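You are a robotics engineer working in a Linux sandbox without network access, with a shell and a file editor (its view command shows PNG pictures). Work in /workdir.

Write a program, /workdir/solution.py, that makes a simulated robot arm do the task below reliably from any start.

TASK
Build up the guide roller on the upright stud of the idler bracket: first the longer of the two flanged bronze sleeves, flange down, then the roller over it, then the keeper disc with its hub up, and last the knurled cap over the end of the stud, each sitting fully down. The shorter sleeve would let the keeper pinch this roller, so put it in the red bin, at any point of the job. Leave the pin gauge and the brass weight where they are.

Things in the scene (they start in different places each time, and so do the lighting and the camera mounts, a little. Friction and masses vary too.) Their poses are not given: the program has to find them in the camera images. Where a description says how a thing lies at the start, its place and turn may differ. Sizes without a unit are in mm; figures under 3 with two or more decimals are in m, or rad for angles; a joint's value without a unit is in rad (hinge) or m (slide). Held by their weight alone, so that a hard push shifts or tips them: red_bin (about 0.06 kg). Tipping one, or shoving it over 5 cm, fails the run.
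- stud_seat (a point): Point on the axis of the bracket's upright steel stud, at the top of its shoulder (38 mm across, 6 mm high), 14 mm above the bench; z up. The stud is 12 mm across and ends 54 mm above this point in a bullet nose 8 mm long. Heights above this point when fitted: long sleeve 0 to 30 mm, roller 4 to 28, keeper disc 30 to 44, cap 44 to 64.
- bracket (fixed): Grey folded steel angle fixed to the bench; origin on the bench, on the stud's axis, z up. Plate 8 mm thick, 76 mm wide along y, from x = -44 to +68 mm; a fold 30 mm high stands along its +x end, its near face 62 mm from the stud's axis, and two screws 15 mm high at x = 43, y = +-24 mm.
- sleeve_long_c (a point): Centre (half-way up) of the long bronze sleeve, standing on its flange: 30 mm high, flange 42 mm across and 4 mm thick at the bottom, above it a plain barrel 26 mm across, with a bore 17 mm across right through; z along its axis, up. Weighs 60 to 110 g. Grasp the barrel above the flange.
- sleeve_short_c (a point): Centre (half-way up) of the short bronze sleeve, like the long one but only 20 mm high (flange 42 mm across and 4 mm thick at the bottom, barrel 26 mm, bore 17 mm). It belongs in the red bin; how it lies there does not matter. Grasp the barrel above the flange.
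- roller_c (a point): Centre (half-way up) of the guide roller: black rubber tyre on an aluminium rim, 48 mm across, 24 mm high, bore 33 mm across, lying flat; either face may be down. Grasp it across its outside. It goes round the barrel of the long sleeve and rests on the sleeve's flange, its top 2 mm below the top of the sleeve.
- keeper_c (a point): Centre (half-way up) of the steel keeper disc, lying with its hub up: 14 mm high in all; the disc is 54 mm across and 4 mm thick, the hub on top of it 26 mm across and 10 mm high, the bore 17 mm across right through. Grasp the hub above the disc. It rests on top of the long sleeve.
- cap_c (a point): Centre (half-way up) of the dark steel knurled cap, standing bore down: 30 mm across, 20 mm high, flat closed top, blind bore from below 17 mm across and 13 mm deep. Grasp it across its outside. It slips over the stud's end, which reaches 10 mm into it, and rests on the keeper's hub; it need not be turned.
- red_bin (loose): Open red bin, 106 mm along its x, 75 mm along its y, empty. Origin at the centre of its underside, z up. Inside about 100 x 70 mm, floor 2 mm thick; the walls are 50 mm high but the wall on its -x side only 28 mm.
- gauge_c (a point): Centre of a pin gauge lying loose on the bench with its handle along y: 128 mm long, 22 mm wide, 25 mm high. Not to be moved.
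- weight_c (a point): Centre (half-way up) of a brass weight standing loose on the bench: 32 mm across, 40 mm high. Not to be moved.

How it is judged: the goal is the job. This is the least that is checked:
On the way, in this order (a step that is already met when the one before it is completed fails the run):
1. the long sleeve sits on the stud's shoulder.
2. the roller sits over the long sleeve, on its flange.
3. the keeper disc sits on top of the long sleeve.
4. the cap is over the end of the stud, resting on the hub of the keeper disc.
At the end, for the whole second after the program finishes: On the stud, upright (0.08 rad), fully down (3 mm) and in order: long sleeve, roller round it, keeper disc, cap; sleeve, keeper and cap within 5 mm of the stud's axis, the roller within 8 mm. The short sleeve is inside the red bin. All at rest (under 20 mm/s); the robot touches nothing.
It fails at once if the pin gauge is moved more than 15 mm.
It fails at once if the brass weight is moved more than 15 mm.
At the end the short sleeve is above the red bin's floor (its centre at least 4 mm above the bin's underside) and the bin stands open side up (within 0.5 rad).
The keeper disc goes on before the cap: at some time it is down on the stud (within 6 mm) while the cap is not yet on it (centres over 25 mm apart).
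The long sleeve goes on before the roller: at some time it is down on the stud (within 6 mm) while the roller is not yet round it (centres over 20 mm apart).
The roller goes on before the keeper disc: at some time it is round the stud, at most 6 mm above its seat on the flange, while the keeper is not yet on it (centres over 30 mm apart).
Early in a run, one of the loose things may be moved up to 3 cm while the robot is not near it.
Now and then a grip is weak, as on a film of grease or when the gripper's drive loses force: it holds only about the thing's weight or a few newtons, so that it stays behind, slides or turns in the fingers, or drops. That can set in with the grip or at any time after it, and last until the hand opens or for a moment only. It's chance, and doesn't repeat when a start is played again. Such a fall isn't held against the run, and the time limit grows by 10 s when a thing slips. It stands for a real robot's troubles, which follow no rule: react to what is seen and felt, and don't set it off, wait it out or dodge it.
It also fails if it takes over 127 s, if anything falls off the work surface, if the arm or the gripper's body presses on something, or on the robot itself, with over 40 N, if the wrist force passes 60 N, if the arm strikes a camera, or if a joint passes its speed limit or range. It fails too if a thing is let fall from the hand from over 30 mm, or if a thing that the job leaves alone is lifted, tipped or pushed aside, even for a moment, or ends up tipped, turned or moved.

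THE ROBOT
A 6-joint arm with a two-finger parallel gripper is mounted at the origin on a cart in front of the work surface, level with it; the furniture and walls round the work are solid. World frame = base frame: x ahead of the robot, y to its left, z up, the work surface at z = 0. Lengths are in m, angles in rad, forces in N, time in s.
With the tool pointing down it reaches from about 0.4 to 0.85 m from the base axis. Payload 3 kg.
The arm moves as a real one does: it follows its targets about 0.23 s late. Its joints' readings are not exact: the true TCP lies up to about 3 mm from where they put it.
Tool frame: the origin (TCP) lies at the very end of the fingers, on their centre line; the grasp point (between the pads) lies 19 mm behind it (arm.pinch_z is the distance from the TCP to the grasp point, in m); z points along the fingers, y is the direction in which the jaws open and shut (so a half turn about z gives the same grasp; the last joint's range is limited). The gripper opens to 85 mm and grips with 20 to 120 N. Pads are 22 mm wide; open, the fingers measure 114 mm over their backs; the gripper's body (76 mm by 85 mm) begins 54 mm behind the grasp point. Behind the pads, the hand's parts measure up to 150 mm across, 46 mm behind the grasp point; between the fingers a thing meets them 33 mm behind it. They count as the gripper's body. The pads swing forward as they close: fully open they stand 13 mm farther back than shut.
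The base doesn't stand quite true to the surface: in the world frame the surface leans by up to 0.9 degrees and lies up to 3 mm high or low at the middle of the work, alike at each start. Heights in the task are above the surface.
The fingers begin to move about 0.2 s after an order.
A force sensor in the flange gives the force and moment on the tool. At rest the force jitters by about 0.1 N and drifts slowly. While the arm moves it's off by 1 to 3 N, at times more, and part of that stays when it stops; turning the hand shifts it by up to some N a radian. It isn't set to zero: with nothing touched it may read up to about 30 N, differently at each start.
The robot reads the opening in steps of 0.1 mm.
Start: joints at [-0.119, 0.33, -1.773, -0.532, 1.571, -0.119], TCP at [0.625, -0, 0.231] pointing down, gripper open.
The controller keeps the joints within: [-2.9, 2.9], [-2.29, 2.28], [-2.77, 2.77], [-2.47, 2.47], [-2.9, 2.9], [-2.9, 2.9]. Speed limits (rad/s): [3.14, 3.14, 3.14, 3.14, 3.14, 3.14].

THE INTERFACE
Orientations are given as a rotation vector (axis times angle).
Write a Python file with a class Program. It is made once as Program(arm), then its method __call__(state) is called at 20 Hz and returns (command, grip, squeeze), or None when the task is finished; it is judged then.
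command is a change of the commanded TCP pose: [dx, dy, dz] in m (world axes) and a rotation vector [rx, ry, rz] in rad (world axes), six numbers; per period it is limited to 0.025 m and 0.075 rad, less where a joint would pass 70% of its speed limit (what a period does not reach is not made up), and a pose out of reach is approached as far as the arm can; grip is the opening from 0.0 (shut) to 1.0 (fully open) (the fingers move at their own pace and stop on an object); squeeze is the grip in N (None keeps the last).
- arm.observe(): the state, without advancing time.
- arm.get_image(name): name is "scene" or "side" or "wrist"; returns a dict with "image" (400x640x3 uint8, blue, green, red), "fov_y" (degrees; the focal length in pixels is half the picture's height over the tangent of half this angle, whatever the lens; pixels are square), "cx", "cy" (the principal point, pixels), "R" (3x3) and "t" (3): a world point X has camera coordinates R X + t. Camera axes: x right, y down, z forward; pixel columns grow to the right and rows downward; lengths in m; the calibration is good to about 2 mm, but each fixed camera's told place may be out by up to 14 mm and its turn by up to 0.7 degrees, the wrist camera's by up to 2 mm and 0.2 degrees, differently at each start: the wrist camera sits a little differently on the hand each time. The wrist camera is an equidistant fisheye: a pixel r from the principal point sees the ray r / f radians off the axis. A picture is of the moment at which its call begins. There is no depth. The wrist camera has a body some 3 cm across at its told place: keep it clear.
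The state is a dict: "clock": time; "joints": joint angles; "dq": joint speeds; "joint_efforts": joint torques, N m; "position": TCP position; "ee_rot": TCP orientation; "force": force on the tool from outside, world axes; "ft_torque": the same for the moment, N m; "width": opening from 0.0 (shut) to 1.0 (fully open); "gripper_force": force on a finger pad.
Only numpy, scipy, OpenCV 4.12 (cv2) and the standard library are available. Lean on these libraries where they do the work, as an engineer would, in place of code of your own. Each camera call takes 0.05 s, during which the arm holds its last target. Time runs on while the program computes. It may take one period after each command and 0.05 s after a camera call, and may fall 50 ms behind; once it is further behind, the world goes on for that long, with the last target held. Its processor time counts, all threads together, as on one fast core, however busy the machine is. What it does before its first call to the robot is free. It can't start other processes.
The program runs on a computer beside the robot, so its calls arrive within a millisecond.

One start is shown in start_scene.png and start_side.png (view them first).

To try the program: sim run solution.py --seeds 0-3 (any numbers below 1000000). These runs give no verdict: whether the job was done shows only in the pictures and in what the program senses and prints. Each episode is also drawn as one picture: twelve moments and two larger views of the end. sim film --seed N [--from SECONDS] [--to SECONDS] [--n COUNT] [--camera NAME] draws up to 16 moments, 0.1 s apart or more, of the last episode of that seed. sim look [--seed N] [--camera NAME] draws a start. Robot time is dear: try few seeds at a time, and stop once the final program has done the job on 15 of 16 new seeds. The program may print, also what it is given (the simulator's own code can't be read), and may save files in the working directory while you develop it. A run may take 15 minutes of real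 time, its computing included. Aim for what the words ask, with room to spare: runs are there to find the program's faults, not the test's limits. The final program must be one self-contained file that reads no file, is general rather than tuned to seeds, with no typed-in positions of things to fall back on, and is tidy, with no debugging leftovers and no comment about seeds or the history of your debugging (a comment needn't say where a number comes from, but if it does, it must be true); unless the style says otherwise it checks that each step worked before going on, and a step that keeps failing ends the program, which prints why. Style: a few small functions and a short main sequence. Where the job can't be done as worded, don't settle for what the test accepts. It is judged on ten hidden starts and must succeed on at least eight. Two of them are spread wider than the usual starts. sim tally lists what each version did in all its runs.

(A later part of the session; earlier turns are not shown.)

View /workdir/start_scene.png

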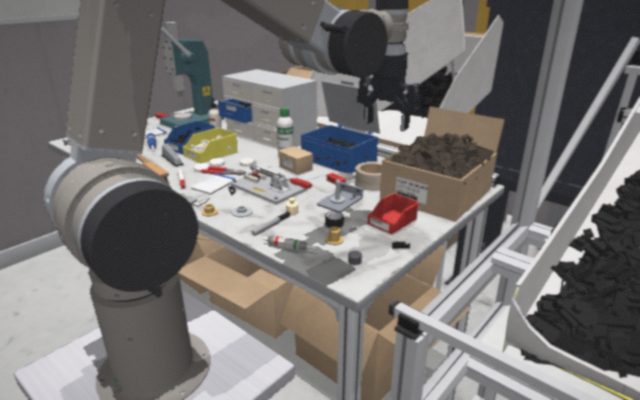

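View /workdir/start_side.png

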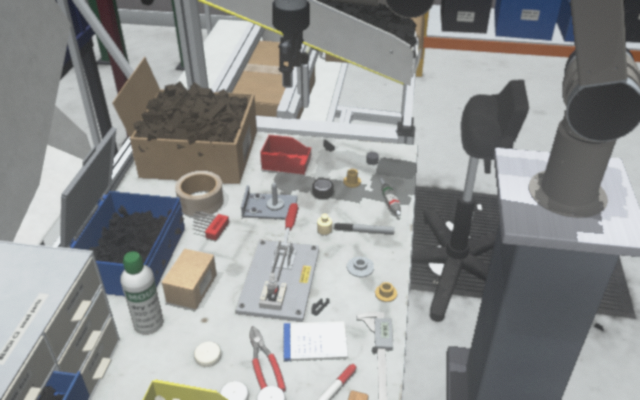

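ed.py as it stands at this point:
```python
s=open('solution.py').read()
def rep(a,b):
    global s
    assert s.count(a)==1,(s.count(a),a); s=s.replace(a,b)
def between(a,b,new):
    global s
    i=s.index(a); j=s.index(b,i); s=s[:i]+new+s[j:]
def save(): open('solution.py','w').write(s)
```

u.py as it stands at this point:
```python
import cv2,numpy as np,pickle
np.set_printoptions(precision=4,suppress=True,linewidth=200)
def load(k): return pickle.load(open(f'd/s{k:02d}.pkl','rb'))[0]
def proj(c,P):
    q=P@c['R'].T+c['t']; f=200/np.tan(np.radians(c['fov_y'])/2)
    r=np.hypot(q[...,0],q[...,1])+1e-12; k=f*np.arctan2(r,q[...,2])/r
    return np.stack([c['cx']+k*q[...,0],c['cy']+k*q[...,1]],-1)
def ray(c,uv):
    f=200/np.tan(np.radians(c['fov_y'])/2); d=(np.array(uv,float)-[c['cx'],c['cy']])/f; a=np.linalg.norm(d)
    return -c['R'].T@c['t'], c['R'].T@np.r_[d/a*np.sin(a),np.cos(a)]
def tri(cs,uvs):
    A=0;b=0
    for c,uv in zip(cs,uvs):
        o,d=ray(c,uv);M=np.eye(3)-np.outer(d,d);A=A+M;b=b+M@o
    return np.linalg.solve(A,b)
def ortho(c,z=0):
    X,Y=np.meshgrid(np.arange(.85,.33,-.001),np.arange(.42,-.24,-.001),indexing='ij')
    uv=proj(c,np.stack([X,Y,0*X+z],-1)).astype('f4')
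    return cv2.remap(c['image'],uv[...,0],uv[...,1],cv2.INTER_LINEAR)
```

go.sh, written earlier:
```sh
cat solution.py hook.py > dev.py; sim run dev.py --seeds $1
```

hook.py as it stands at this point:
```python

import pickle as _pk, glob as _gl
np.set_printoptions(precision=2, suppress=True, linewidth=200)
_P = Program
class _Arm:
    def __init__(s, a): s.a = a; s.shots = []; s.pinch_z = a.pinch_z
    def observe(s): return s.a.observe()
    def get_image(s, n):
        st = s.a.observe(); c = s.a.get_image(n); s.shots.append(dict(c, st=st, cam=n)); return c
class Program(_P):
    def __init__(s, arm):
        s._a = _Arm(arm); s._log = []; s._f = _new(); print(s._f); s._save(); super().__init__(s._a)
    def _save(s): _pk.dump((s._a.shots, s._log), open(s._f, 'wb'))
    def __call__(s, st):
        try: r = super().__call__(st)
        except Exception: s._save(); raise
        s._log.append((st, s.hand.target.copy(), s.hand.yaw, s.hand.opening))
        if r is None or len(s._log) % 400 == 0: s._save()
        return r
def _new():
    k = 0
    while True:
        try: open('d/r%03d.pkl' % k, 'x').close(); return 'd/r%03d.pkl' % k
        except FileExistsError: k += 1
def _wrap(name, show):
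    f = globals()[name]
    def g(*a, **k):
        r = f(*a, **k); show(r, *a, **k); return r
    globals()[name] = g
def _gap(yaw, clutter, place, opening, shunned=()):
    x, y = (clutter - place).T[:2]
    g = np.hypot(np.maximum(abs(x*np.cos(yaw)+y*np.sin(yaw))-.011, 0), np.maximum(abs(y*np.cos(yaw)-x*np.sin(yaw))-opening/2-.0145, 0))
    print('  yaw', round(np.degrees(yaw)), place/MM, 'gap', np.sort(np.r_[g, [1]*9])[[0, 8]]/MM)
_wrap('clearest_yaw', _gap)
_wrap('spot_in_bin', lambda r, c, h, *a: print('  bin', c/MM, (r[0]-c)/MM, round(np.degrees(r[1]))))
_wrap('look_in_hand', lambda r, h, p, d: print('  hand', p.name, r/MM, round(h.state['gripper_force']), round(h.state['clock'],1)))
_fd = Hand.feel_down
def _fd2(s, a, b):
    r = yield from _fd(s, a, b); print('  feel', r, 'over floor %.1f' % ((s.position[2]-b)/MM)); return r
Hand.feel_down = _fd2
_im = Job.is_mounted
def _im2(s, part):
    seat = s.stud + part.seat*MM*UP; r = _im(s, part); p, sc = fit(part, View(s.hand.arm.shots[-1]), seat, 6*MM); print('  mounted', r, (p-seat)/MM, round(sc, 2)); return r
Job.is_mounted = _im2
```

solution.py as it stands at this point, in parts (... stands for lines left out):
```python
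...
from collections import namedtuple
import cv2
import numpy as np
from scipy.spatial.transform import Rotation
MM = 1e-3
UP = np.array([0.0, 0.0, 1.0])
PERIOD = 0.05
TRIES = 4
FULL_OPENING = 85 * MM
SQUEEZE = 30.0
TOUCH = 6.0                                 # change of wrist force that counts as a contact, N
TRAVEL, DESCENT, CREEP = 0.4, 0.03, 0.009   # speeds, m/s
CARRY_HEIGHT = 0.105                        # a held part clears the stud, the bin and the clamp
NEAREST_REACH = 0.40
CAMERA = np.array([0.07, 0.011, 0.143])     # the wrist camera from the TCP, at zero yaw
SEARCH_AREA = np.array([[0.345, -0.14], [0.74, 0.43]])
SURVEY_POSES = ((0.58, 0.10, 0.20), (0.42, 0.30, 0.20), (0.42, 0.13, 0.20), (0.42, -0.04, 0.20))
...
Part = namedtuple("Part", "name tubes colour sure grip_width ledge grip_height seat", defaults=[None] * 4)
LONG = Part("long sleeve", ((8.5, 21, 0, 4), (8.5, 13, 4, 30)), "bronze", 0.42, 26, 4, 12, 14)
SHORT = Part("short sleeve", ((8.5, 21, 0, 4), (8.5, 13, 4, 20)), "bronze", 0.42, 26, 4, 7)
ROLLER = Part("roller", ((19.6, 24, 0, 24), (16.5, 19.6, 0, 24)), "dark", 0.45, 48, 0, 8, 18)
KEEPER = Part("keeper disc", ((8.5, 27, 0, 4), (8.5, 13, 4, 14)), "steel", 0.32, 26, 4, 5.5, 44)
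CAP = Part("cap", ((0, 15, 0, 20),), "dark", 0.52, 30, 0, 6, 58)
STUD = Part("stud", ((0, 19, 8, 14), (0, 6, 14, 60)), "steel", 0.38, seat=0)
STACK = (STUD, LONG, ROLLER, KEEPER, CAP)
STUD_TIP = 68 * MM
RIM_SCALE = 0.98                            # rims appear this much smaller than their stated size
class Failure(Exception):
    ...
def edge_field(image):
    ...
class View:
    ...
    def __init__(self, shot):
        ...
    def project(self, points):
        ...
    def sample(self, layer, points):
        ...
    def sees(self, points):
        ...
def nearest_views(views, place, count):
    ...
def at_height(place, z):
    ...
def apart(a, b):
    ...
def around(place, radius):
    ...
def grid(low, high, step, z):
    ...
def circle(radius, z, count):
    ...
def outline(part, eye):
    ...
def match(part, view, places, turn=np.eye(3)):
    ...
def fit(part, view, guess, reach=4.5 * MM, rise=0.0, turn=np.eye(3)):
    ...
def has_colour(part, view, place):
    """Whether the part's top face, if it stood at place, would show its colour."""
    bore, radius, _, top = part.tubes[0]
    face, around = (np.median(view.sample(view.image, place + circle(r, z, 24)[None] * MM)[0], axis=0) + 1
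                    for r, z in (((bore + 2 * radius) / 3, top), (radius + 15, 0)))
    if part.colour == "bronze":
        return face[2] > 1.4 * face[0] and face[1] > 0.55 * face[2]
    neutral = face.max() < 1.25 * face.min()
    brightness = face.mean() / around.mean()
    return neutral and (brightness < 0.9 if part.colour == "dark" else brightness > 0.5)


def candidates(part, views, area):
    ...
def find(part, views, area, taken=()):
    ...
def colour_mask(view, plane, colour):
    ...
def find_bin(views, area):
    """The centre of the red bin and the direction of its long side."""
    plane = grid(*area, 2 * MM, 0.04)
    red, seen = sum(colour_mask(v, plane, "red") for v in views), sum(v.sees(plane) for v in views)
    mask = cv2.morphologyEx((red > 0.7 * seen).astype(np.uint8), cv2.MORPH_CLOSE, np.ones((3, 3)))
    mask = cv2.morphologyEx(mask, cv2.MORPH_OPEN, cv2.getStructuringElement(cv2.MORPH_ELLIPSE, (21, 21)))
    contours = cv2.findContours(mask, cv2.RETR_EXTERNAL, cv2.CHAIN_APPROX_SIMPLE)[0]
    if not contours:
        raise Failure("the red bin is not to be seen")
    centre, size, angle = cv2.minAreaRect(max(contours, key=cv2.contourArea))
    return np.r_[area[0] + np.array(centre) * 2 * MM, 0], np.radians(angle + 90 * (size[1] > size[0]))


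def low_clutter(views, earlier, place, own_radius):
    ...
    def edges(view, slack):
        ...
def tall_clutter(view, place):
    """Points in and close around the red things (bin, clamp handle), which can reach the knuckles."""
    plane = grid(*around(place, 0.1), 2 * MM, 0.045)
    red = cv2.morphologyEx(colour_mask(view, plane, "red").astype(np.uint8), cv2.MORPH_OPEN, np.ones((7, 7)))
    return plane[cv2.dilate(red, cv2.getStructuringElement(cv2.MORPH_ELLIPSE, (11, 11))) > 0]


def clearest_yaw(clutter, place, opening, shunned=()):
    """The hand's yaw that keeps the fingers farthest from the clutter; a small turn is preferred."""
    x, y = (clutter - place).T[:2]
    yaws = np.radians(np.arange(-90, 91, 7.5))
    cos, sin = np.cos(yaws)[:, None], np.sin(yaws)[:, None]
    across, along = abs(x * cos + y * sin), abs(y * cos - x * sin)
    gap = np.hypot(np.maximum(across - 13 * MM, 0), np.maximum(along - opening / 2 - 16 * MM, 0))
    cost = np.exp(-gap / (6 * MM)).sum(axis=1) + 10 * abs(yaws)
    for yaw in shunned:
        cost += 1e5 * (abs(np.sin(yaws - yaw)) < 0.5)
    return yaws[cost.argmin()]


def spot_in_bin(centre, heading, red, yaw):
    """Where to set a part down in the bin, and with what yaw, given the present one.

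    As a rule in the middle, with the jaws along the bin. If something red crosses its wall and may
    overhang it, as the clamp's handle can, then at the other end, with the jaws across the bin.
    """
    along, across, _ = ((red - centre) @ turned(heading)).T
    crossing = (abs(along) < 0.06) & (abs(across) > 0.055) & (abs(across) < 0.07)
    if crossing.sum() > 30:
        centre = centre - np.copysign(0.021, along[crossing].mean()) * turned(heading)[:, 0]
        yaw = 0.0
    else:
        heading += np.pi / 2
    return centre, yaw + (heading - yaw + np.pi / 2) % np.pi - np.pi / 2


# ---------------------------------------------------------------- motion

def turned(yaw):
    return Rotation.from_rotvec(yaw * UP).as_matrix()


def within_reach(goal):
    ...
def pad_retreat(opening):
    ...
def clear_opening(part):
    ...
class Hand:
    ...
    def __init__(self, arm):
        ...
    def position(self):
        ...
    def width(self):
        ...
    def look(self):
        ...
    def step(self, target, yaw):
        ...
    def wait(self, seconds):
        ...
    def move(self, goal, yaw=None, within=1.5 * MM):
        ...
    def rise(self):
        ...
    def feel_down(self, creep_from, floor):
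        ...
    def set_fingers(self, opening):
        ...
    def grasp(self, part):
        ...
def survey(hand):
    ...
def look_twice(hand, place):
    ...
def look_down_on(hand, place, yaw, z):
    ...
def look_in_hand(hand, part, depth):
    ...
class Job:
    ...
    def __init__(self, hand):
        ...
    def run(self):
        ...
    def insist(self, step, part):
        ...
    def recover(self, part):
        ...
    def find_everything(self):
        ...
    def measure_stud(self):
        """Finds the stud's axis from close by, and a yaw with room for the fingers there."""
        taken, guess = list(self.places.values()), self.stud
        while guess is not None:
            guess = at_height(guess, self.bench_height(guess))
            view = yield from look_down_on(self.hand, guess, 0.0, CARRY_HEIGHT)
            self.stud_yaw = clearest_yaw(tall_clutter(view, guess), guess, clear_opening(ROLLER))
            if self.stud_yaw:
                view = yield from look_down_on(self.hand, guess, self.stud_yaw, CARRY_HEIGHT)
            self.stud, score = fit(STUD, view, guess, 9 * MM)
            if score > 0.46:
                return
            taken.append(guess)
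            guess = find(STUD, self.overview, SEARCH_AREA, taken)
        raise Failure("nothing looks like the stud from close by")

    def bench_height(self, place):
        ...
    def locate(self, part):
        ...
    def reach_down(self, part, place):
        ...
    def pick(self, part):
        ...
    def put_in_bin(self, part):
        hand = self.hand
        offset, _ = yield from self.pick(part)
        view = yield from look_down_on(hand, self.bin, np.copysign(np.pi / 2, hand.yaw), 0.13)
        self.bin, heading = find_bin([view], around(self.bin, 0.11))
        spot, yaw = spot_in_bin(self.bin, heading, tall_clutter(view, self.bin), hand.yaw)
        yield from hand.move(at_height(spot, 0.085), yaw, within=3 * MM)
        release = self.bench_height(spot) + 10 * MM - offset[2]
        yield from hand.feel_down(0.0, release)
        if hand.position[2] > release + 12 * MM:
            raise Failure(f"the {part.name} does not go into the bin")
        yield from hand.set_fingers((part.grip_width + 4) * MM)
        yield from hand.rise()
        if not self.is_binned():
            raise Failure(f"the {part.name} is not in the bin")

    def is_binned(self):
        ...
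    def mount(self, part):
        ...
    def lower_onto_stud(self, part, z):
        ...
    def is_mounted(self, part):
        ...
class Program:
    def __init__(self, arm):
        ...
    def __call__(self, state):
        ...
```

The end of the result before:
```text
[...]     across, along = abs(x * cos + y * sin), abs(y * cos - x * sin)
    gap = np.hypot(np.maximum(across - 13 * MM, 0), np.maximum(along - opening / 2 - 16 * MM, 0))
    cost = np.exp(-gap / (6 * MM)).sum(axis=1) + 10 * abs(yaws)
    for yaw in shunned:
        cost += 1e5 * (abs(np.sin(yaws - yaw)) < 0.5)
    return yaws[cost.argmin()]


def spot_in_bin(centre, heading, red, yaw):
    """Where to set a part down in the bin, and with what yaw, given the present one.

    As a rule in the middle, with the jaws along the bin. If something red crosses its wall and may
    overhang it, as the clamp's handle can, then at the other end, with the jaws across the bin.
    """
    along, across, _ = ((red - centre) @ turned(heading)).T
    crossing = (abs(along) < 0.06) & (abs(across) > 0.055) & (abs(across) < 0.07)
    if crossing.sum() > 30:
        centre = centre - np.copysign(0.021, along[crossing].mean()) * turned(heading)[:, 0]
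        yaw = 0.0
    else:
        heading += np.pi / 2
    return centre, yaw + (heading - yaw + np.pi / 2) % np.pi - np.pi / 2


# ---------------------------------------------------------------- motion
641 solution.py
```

```bash
cd /workdir; python3 - <<'E'
from ed import *
rep('''    face, around = (np.median(view.sample(view.image, place + circle(r, z, 24)[None] * MM)[0], axis=0) + 1
                    for r, z''','''    face, ground = (np.median(view.sample(view.image, place + circle(r, z, 24)[None] * MM)[0], axis=0) + 1
                    for r, z''')
rep("around.mean()","ground.mean()")
save()
E
sim run solution.py --seeds 100-107
```

```text
seed 100: ran (81.58 s, 1.33 s of it while the program computed)
  peaks (forces smoothed over 0.04 s; joint_speed as a share of its limit): {'wrist_N': 15.54, 'joint_speed': 0.57}
  printed:
    Done: the roller is built up and the short sleeve is in the bin.
seed 101: ran (102.44 s, 1.24 s of it while the program computed)
  peaks (forces smoothed over 0.04 s; joint_speed as a share of its limit): {'wrist_N': 31.65, 'joint_speed': 0.49}
  printed:
    At 45 s the roller slipped out of the fingers.
    At 56 s the roller slipped out of the fingers.
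    Done: the roller is built up and the short sleeve is in the bin.
seed 102: ran (79.09 s, 1.39 s of it while the program computed)
  peaks (forces smoothed over 0.04 s; joint_speed as a share of its limit): {'wrist_N': 17.18, 'joint_speed': 0.49}
  printed:
    Done: the roller is built up and the short sleeve is in the bin.
seed 103: ran (82.7 s, 1.35 s of it while the program computed)
  peaks (forces smoothed over 0.04 s; joint_speed as a share of its limit): {'wrist_N': 13.52, 'joint_speed': 0.56}
  printed:
    Done: the roller is built up and the short sleeve is in the bin.
seed 104: ran (75.26 s, 1.31 s of it while the program computed)
  peaks (forces smoothed over 0.04 s; joint_speed as a share of its limit): {'wrist_N': 15.3, 'joint_speed': 0.51}
  printed:
    Done: the roller is built up and the short sleeve is in the bin.
seed 105: ran (77.05 s, 1.4 s of it while the program computed)
  peaks (forces smoothed over 0.04 s; joint_speed as a share of its limit): {'wrist_N': 16.57, 'joint_speed': 0.51}
  printed:
    Done: the roller is built up and the short sleeve is in the bin.
seed 106: ran (75.33 s, 1.73 s of it while the program computed)
  peaks (forces smoothed over 0.04 s; joint_speed as a share of its limit): {'wrist_N': 15.62, 'joint_speed': 0.5}
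  printed:
    Done: the roller is built up and the short sleeve is in the bin.
seed 107: ran (76.29 s, 1.19 s of it while the program computed)
  peaks (forces smoothed over 0.04 s; joint_speed as a share of its limit): {'wrist_N': 19.01, 'joint_speed': 0.58}
  printed:
    Done: the roller is built up and the short sleeve is in the bin.
seed 100 drawn, picture: /workdir/pics/film_40_100.png
seed 101 drawn, picture: /workdir/pics/film_40_101.png
seed 102 drawn, picture: /workdir/pics/film_40_102.png
seed 103 drawn, picture: /workdir/pics/film_40_103.png
seed 104 drawn, picture: /workdir/pics/film_40_104.png
seed 105 drawn, picture: /workdir/pics/film_40_105.png
seed 106 drawn, picture: /workdir/pics/film_40_106.png
seed 107 drawn, picture: /workdir/pics/film_40_107.png
8 run
```

```bash
cd /workdir; cat > ends.py <<'E'
import cv2,numpy as np,sys,subprocess,glob,os
rows=[]
for s in sys.argv[1:]:
    f=max(glob.glob(f'pics/film_*_{s}.png'),key=os.path.getmtime); im=cv2.imread(f)
    p=subprocess.run(f'sim film --seed {s} --n 2 --camera side',shell=True,capture_output=True,text=True).stdout.split()[-1]; q=cv2.imread(p)
    h,w=q.shape[:2]; w=int(h*4/3)
    cr=lambda a:cv2.resize(a[int(.25*h):int(.85*h),int(.28*w):int(.72*w)],(330,338),interpolation=cv2.INTER_CUBIC)
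    t=np.hstack([cr(q[:,:w]),cr(q[:,w:2*w]),cv2.resize(im[800:1000,200:420],(300,338),interpolation=cv2.INTER_CUBIC)]); cv2.putText(t,s,(3,20),0,.7,(255,0,0),2); rows.append(t)
print(q.shape)
cv2.imwrite('m.png',np.vstack([np.hstack(rows[i:i+2]) for i in range(0,len(rows),2)]))
E
python3 ends.py $(seq 100 107)
```

View /workdir/m.png

```text
(450, 1200, 3)
```

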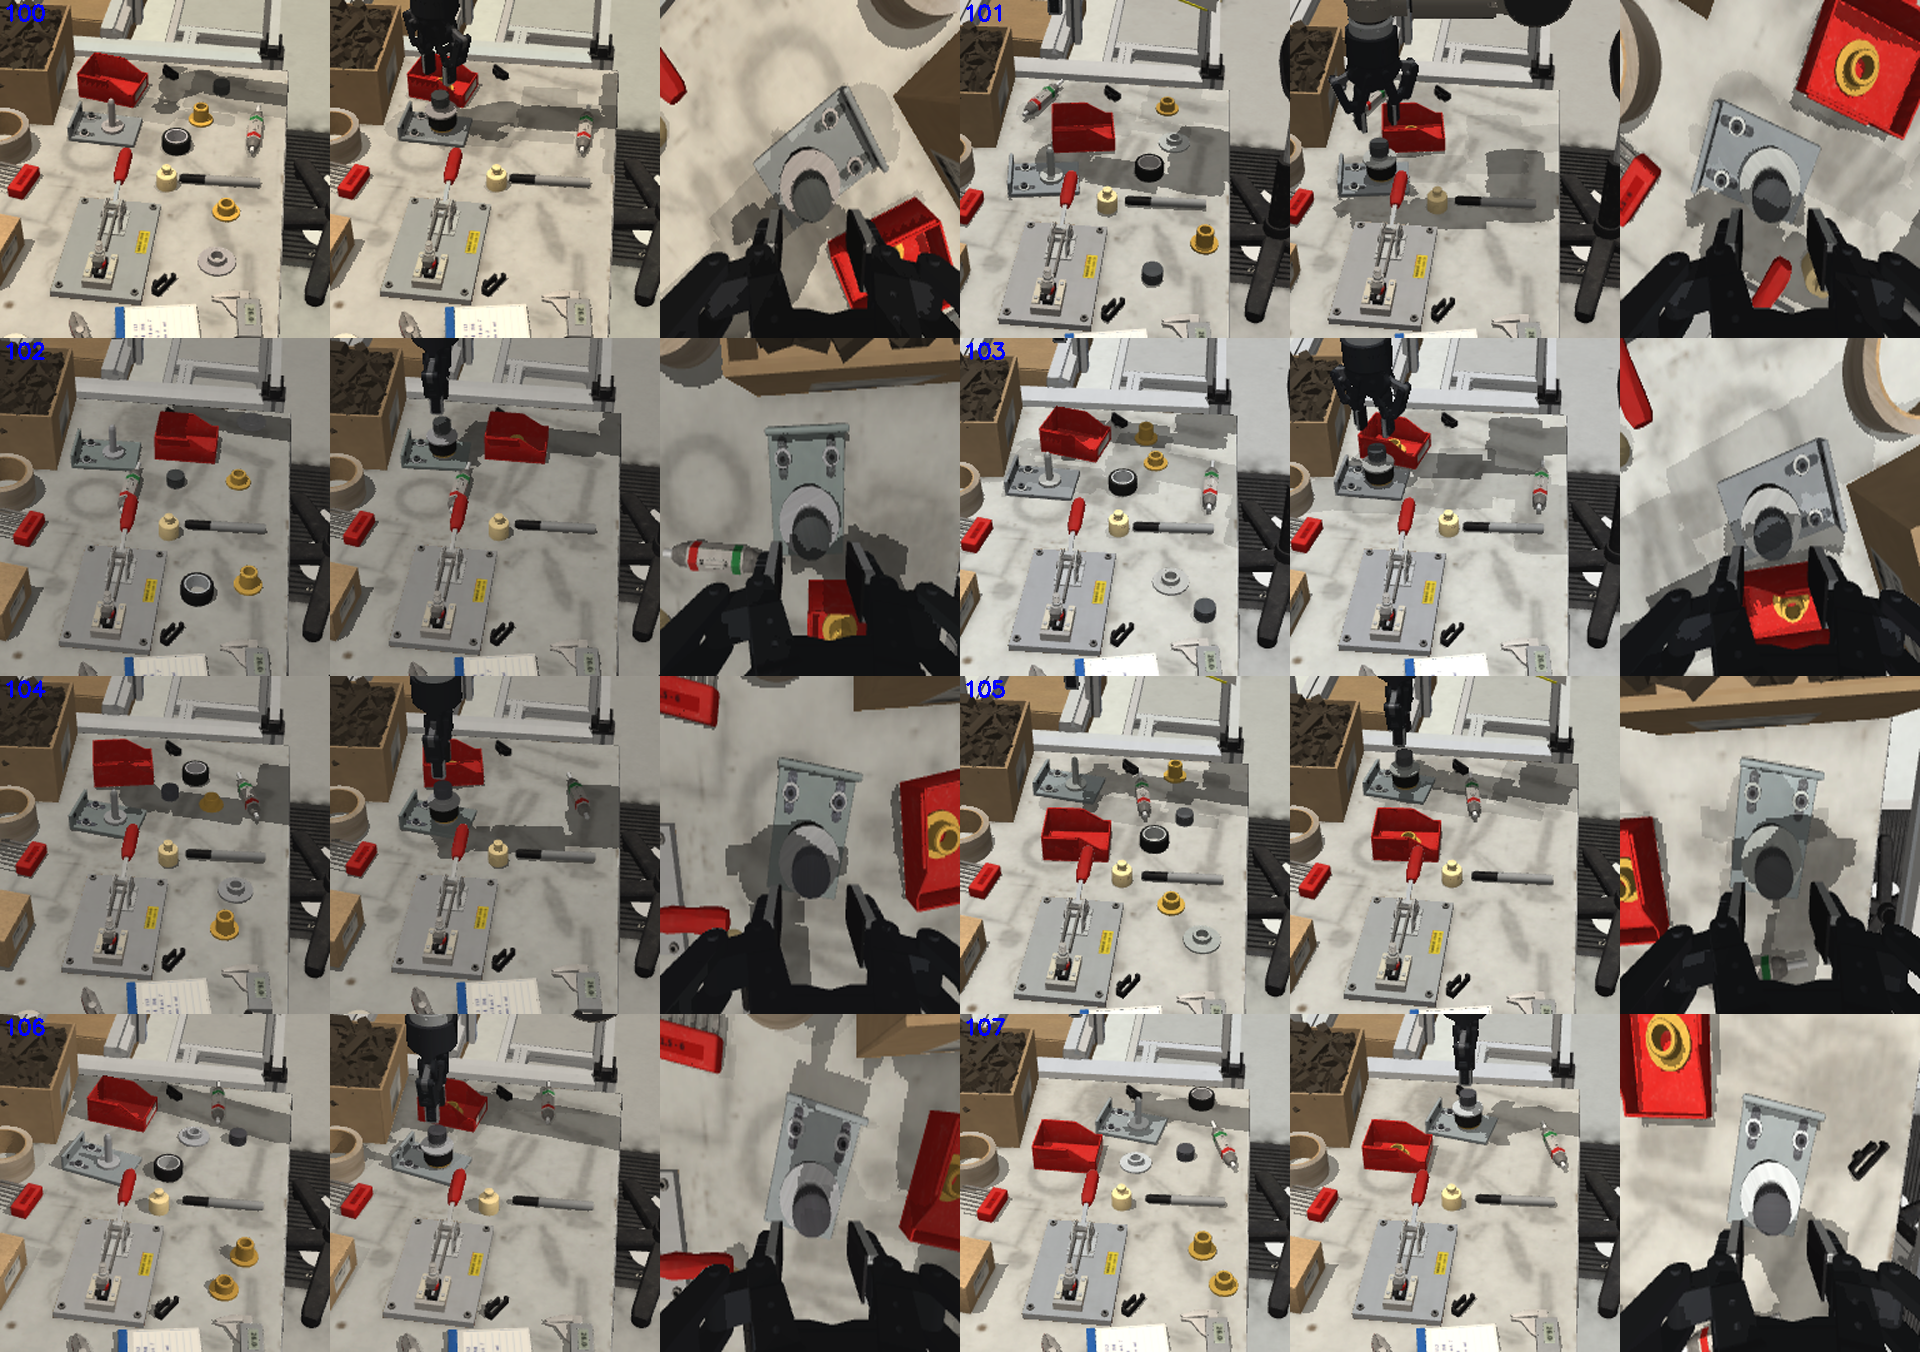

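```bash
cd /workdir; sim run solution.py --seeds 108-115 | grep -v drawn; python3 ends.py $(seq 108 115)
```

View /workdir/m.png

```text
seed 108: ran (78.03 s, 1.18 s of it while the program computed)
  peaks (forces smoothed over 0.04 s; joint_speed as a share of its limit): {'wrist_N': 14.92, 'joint_speed': 0.49}
  printed:
    Done: the roller is built up and the short sleeve is in the bin.
seed 109: ran (79.22 s, 1.52 s of it while the program computed)
  peaks (forces smoothed over 0.04 s; joint_speed as a share of its limit): {'wrist_N': 13.15, 'joint_speed': 0.47}
  printed:
    Done: the roller is built up and the short sleeve is in the bin.
seed 110: ran (82.0 s, 1.35 s of it while the program computed)
  peaks (forces smoothed over 0.04 s; joint_speed as a share of its limit): {'wrist_N': 19.72, 'joint_speed': 0.49}
  printed:
    Done: the roller is built up and the short sleeve is in the bin.
seed 111: stopped at 18.76 s: the arm or the gripper's body pressed on something with over 40 N (gripper body on clip_carton_c0) (18.76 s, 1.1 s of it while the program computed)
  peaks (forces smoothed over 0.04 s; joint_speed as a share of its limit): {'wrist_N': 43.56, 'joint_speed': 0.54}
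seed 112: ran (78.01 s, 1.26 s of it while the program computed)
  peaks (forces smoothed over 0.04 s; joint_speed as a share of its limit): {'wrist_N': 14.43, 'joint_speed': 0.48}
  printed:
    Done: the roller is built up and the short sleeve is in the bin.
seed 113: ran (77.81 s, 1.21 s of it while the program computed)
  peaks (forces smoothed over 0.04 s; joint_speed as a share of its limit): {'wrist_N': 14.26, 'joint_speed': 0.48}
  printed:
    Done: the roller is built up and the short sleeve is in the bin.
seed 114: ran (96.42 s, 1.32 s of it while the program computed)
  peaks (forces smoothed over 0.04 s; joint_speed as a share of its limit): {'wrist_N': 15.42, 'joint_speed': 0.48}
  printed:
    At 72 s the cap slipped out of the fingers.
    At 81 s the cap slipped out of the fingers.
    Done: the roller is built up and the short sleeve is in the bin.
seed 115: ran (76.63 s, 1.32 s of it while the program computed)
  peaks (forces smoothed over 0.04 s; joint_speed as a share of its limit): {'wrist_N': 15.72, 'joint_speed': 0.53}
  printed:
    Done: the roller is built up and the short sleeve is in the bin.
8 run
(450, 1200, 3)
```

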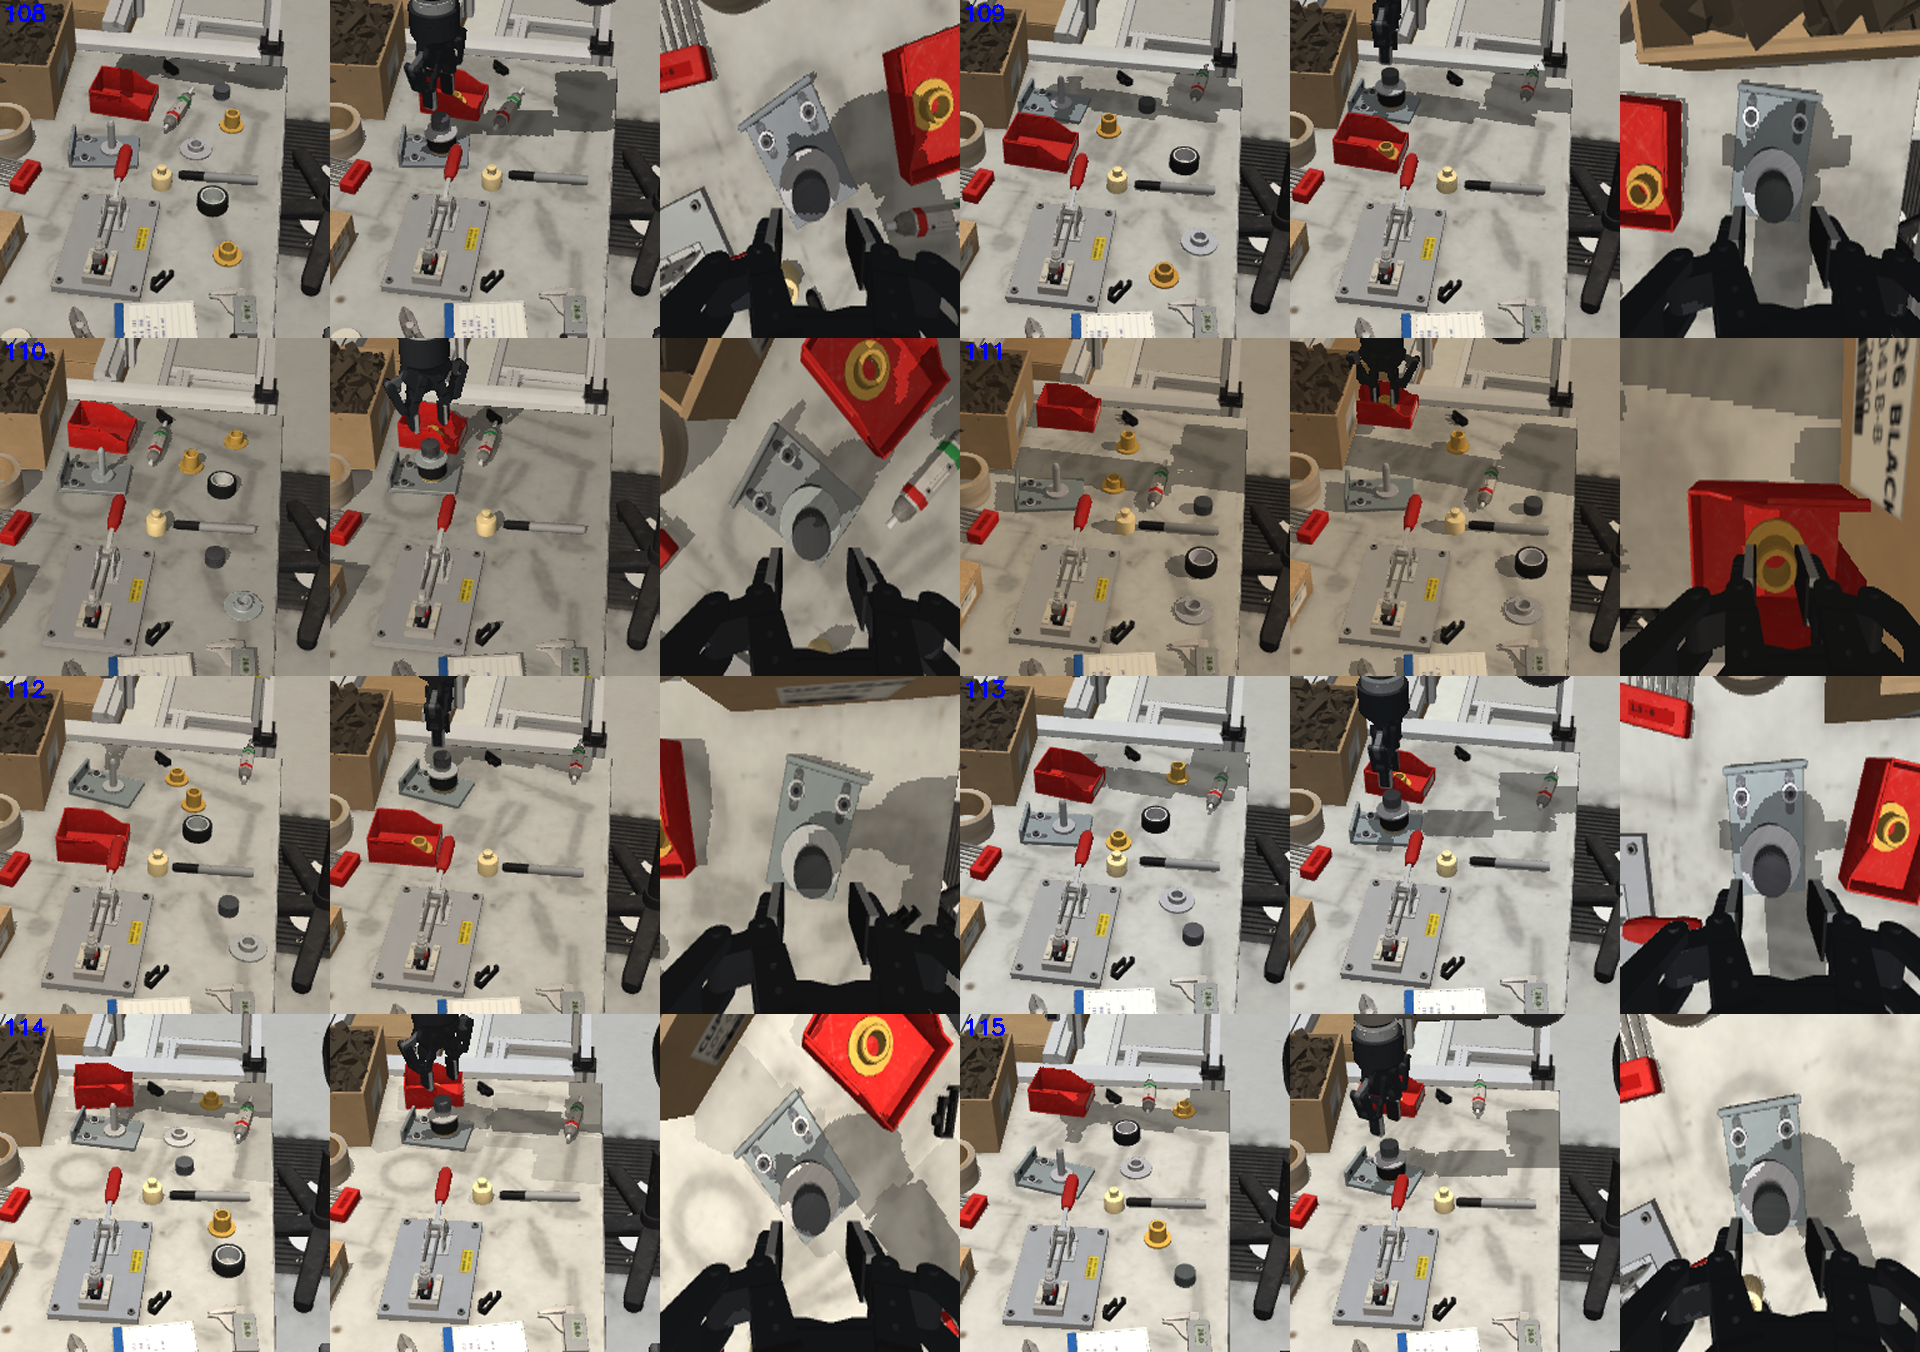

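```bash
cd /workdir; python3 -c "
from u import *
S=pickle.load(open('d/r004.pkl','rb'))[0]
cv2.imwrite('m.png',np.vstack([cv2.resize(S[i]['image'][:130,200:640],None,fx=4,fy=4,interpolation=cv2.INTER_CUBIC) for i in (0,1)]+[cv2.resize(S[9]['image'][:260,100:540],None,fx=4,fy=4,interpolation=cv2.INTER_CUBIC)]))
print([S[i]['st']['position'] for i in (0,1,9)])"; sim film --seed 111 --from 17 --to 18.7 --n 2 --camera side
```

View /workdir/m.png

```text
[array([ 0.6248, -0.0001,  0.2307]), array([0.5844, 0.0916, 0.2027]), array([ 0.6531, -0.0103,  0.1316])]
picture: /workdir/pics/part_17_111.png
```

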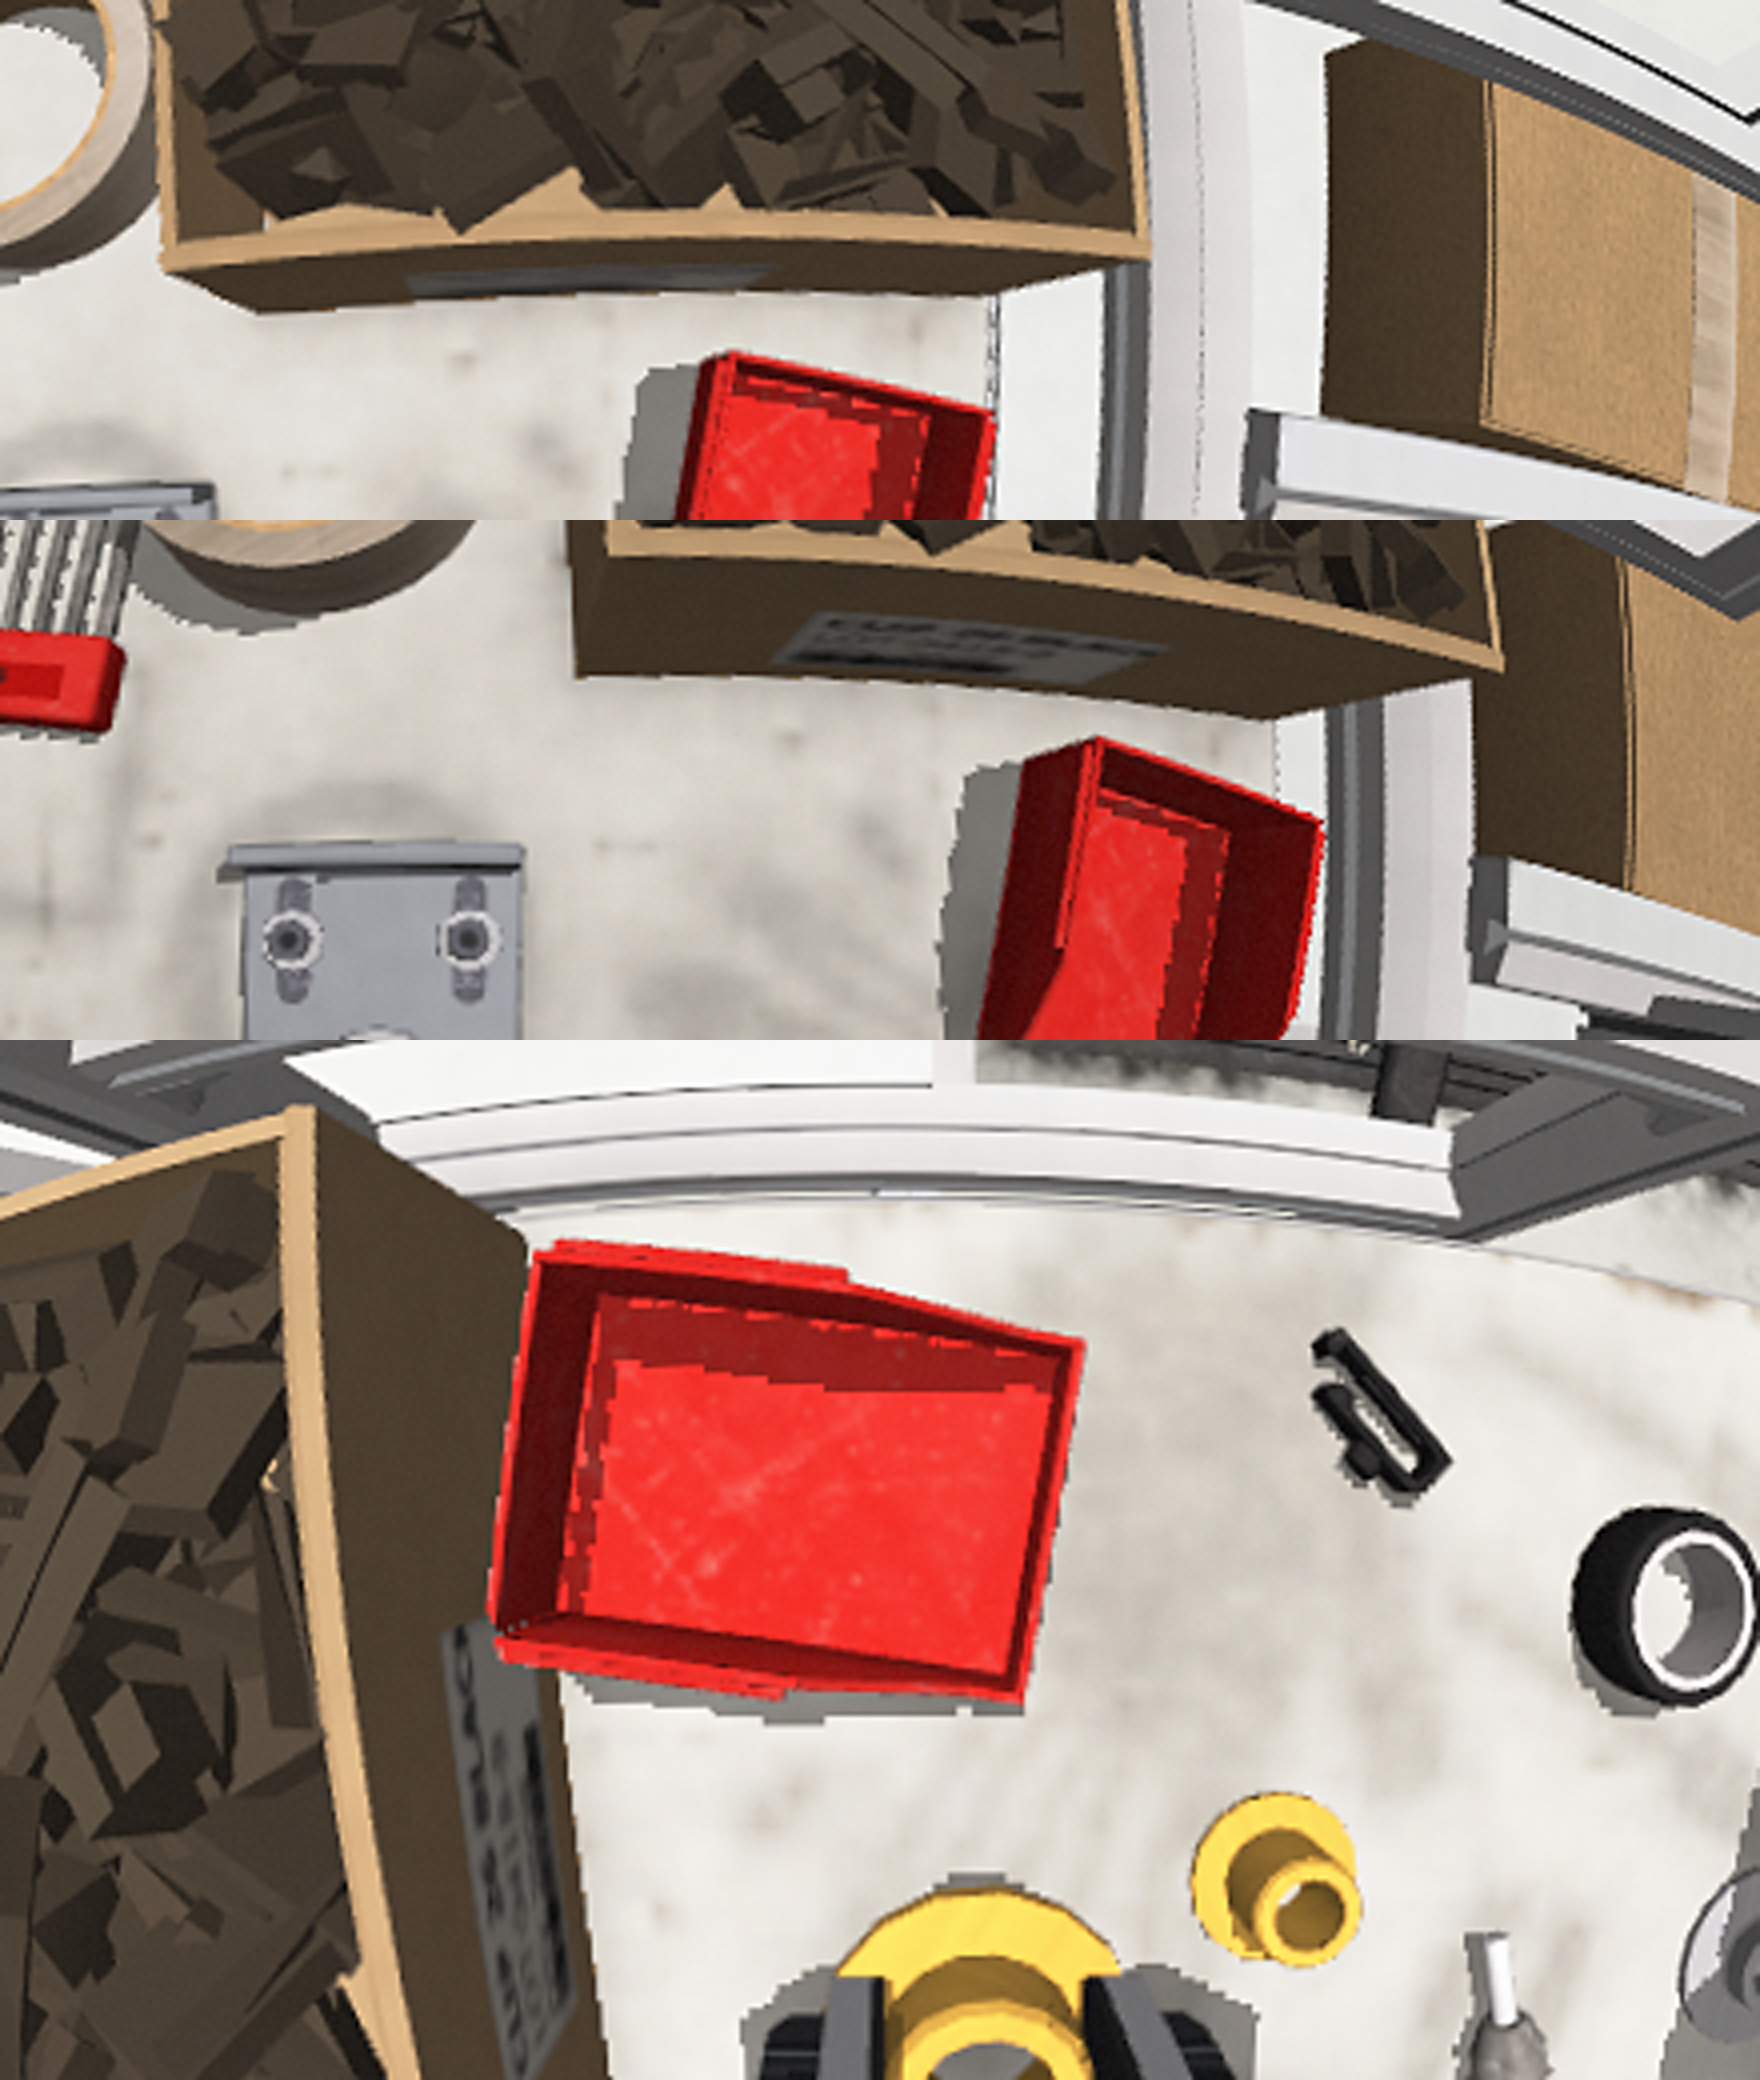

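```bash
cd /workdir; python3 -c "
from u import *
S=pickle.load(open('d/r004.pkl','rb'))[0]
a=lambda x,y:(200+x/4,y/4); b=lambda x,y:(200+x/4,(y-520)/4); c=lambda x,y:(100+x/4,(y-1040)/4)
print('top right',tri([S[0],S[1],S[9]],[a(1150,260),b(1503,670),c(315,1107)]))
print('top left',tri(S[:2],[a(165,270),b(608,555)]))
print('pile',tri(S[:2],[a(460,232),b(935,553)]))
"
```

```text
top right [ 0.7451 -0.1391  0.1143]
top left [0.7349 0.0794 0.1108]
pile [0.7396 0.0164 0.1168]
```

```bash
cd /workdir; cp solution.py v2.py; python3 - <<'E'
from ed import *
between("def spot_in_bin","# ---------------------------------------------------------------- motion",'''def spot_in_bin(centre, heading, red):
    """Where to set a part down in the bin, with the jaws across it.

    At the near end, which keeps the hand clear of whatever stands behind the bin. If something red
    crosses the bin's wall and may overhang it, as the clamp's handle can, at the end away from that.
    """
    along, across, _ = ((red - centre) @ turned(heading)).T
    crossing = (abs(along) < 0.06) & (abs(across) > 0.055) & (abs(across) < 0.07)
    end = -np.sign(along[crossing].mean()) if crossing.sum() > 30 else -1
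    return centre + end * 0.02 * turned(heading)[:, 0]


''')
rep('''    return np.r_[area[0] + np.array(centre) * 2 * MM, 0], np.radians(angle + 90 * (size[1] > size[0]))''','''    heading = (angle + 90 * (size[1] > size[0]) + 90) % 180 - 90
    return np.r_[area[0] + np.array(centre) * 2 * MM, 0], np.radians(heading)''')
rep("and the direction of its long side.","and the direction of its long side, away from the robot.")
rep('''self.bin, np.copysign(np.pi / 2, hand.yaw), 0.13)''','''self.bin, 0.0, 0.13)''')
rep('''        spot, yaw = spot_in_bin(self.bin, heading, tall_clutter(view, self.bin), hand.yaw)
        yield from hand.move(at_height(spot, 0.085), yaw, within=3 * MM)
''','''        spot = spot_in_bin(self.bin, heading, tall_clutter(view, self.bin))
        yield from hand.move(at_height(spot - turned(heading) @ offset, 0.085), heading, within=3 * MM)
''')
rep("def clearest_yaw(clutter, place, opening, shunned=()):","def clearest_yaw(clutter, place, opening, shunned=(), limit=90):")
rep("np.arange(-90, 91, 7.5)","np.arange(-limit, limit + 1, 7.5)")
rep('''            self.stud_yaw = clearest_yaw(tall_clutter(view, guess), guess, clear_opening(ROLLER))
''','''            # Turned up to 45 degrees, the knuckles reach no farther out than the bracket does.
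            self.stud_yaw = clearest_yaw(tall_clutter(view, guess), guess, clear_opening(ROLLER), limit=45)
''')
save()
E
sed -i 's/opening, shunned=()):/opening, shunned=(), limit=0):/; s/, round(np.degrees(r\[1\]))))/, round(np.degrees(h))))/; s/(r\[0\]-c)/(r-c)/' hook.py
cat > t8.py <<'E'
from solution import *; import pickle,glob
np.set_printoptions(precision=0,suppress=True,linewidth=200)
for f in sorted(glob.glob('d/r*.pkl'))[1:]:
    S,L=pickle.load(open(f,'rb'))
    if len(S)<30: continue
    V=[View(c) for c in S[:5]]; st=at_height(find(STUD,V,SEARCH_AREA),-.003)
    M=[c for c in S[9:] if apart(c['st']['position']+CAMERA,st)<.008 and abs(c['st']['ee_rot'][1])<.03]
    if not M: continue
    cl=tall_clutter(View(M[0]),st); o=f"{f} {st[:2]/MM}"
    for lim in (90,45):
        yaw=clearest_yaw(cl,st,.059,limit=lim); x,y=(cl-st).T[:2]
        g=np.hypot(np.maximum(abs(x*np.cos(yaw)+y*np.sin(yaw))-.011,0),np.maximum(abs(y*np.cos(yaw)-x*np.sin(yaw))-.044,0))
        o+=f"  yaw {np.degrees(yaw):.0f} gap {np.r_[g,1].min()/MM:.0f}"
    print(o)
E
python3 t8.py; sh go.sh 111 | head -24; sh go.sh 30 | head -12
```

```text
d/r001.pkl [625.  78.]  yaw -60 gap 22  yaw -45 gap 13
d/r002.pkl [617. 160.]  yaw -60 gap 24  yaw -45 gap 17
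d/r003.pkl [628. -38.]  yaw -38 gap 19  yaw -38 gap 19
d/r005.pkl [632.  33.]  yaw 0 gap 1000  yaw 0 gap 1000
d/r006.pkl [647. 122.]  yaw 0 gap 45  yaw 0 gap 45
d/r007.pkl [652. -66.]  yaw 0 gap 30  yaw 0 gap 30
d/r009.pkl [630. -72.]  yaw 0 gap 1000  yaw 0 gap 1000
d/r010.pkl [650. -62.]  yaw 0 gap 47  yaw 0 gap 47
d/r011.pkl [612.  66.]  yaw 0 gap 45  yaw 0 gap 45
d/r013.pkl [629.  79.]  yaw 0 gap 16  yaw 0 gap 16
d/r014.pkl [613. 151.]  yaw -30 gap 21  yaw -30 gap 21
d/r015.pkl [642. 148.]  yaw 0 gap 30  yaw 0 gap 30
d/r016.pkl [657. -72.]  yaw 0 gap 24  yaw 0 gap 24
d/r017.pkl [580.  -9.]  yaw 38 gap 19  yaw 38 gap 19
d/r018.pkl [631. 153.]  yaw -7 gap 23  yaw -7 gap 23
d/r019.pkl [591.  14.]  yaw 0 gap 1000  yaw 0 gap 1000
d/r020.pkl [618. 133.]  yaw 0 gap 15  yaw 0 gap 15
d/r021.pkl [613. 160.]  yaw -60 gap 23  yaw -45 gap 17
d/r022.pkl [649. -88.]  yaw 0 gap 1000  yaw 0 gap 1000
seed 111: ran (82.49 s, 1.39 s of it while the program computed)
  peaks (forces smoothed over 0.04 s; joint_speed as a share of its limit): {'wrist_N': 15.32, 'joint_speed': 0.48}
  printed:
    d/r023.pkl
      yaw 0 [557.47  96.09   0.  ] gap [12.   12.08]
      feel [-1.96 -0.18  9.58] over floor 9.8
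      hand short sleeve [ 1.07 -1.68 -7.19] 30 12.7
      bin [695. -99.   0.] [-20.   0.   0.] 0
      feel None over floor 1.2
      yaw 0 [643.61 136.25  -2.19] gap [34.89 37.59]
      yaw 0 [548.32 -16.18  -2.19] gap [10. 11.]
      feel [-1.16  0.57  6.28] over floor 12.5
      hand long sleeve [  1.04  -1.55 -12.17] 31 27.5
    At 28 s the long sleeve slipped out of the fingers.
      yaw 0 [549.49 -17.38  -1.74] gap [10. 11.]
      feel [-1.72 -0.47  6.31] over floor 12.0
      hand long sleeve [  0.89  -1.54 -12.17] 31 35.2
      hand long sleeve [  0.89  -1.49 -12.17] 30 37.0
      feel [-0.1  -1.09  6.  ] over floor 1.5
      mounted True [-0.5  0.   0. ] 0.54
      yaw -7 [401.57 269.89  -1.94] gap [5.83 6.82]
      feel None over floor 1.4
      hand roller [ 0.97 -1.16 -4.22] 31 49.0
      hand roller [ 1.08 -1.16 -4.22] 31 51.1
seed 30: ran (85.75 s, 1.6 s of it while the program computed)
  peaks (forces smoothed over 0.04 s; joint_speed as a share of its limit): {'wrist_N': 16.05, 'joint_speed': 0.52}
  printed:
    d/r024.pkl
      yaw 38 [459.34 105.31   0.  ] gap [21.76 22.27]
      feel [-2.66 -0.07 10.61] over floor 8.2
      hand short sleeve [ 1.55 -1.14 -7.16] 29 12.9
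      bin [608.93 184.88   0.  ] [19.93 -1.66  0.  ] -5
      feel None over floor 1.1
      yaw 0 [591.49  14.46  -3.76] gap [1000. 1000.]
      yaw 45 [396.39 319.61  -3.76] gap [0.31 3.85]
      feel [-2.07 -0.85  9.15] over floor 10.4
```

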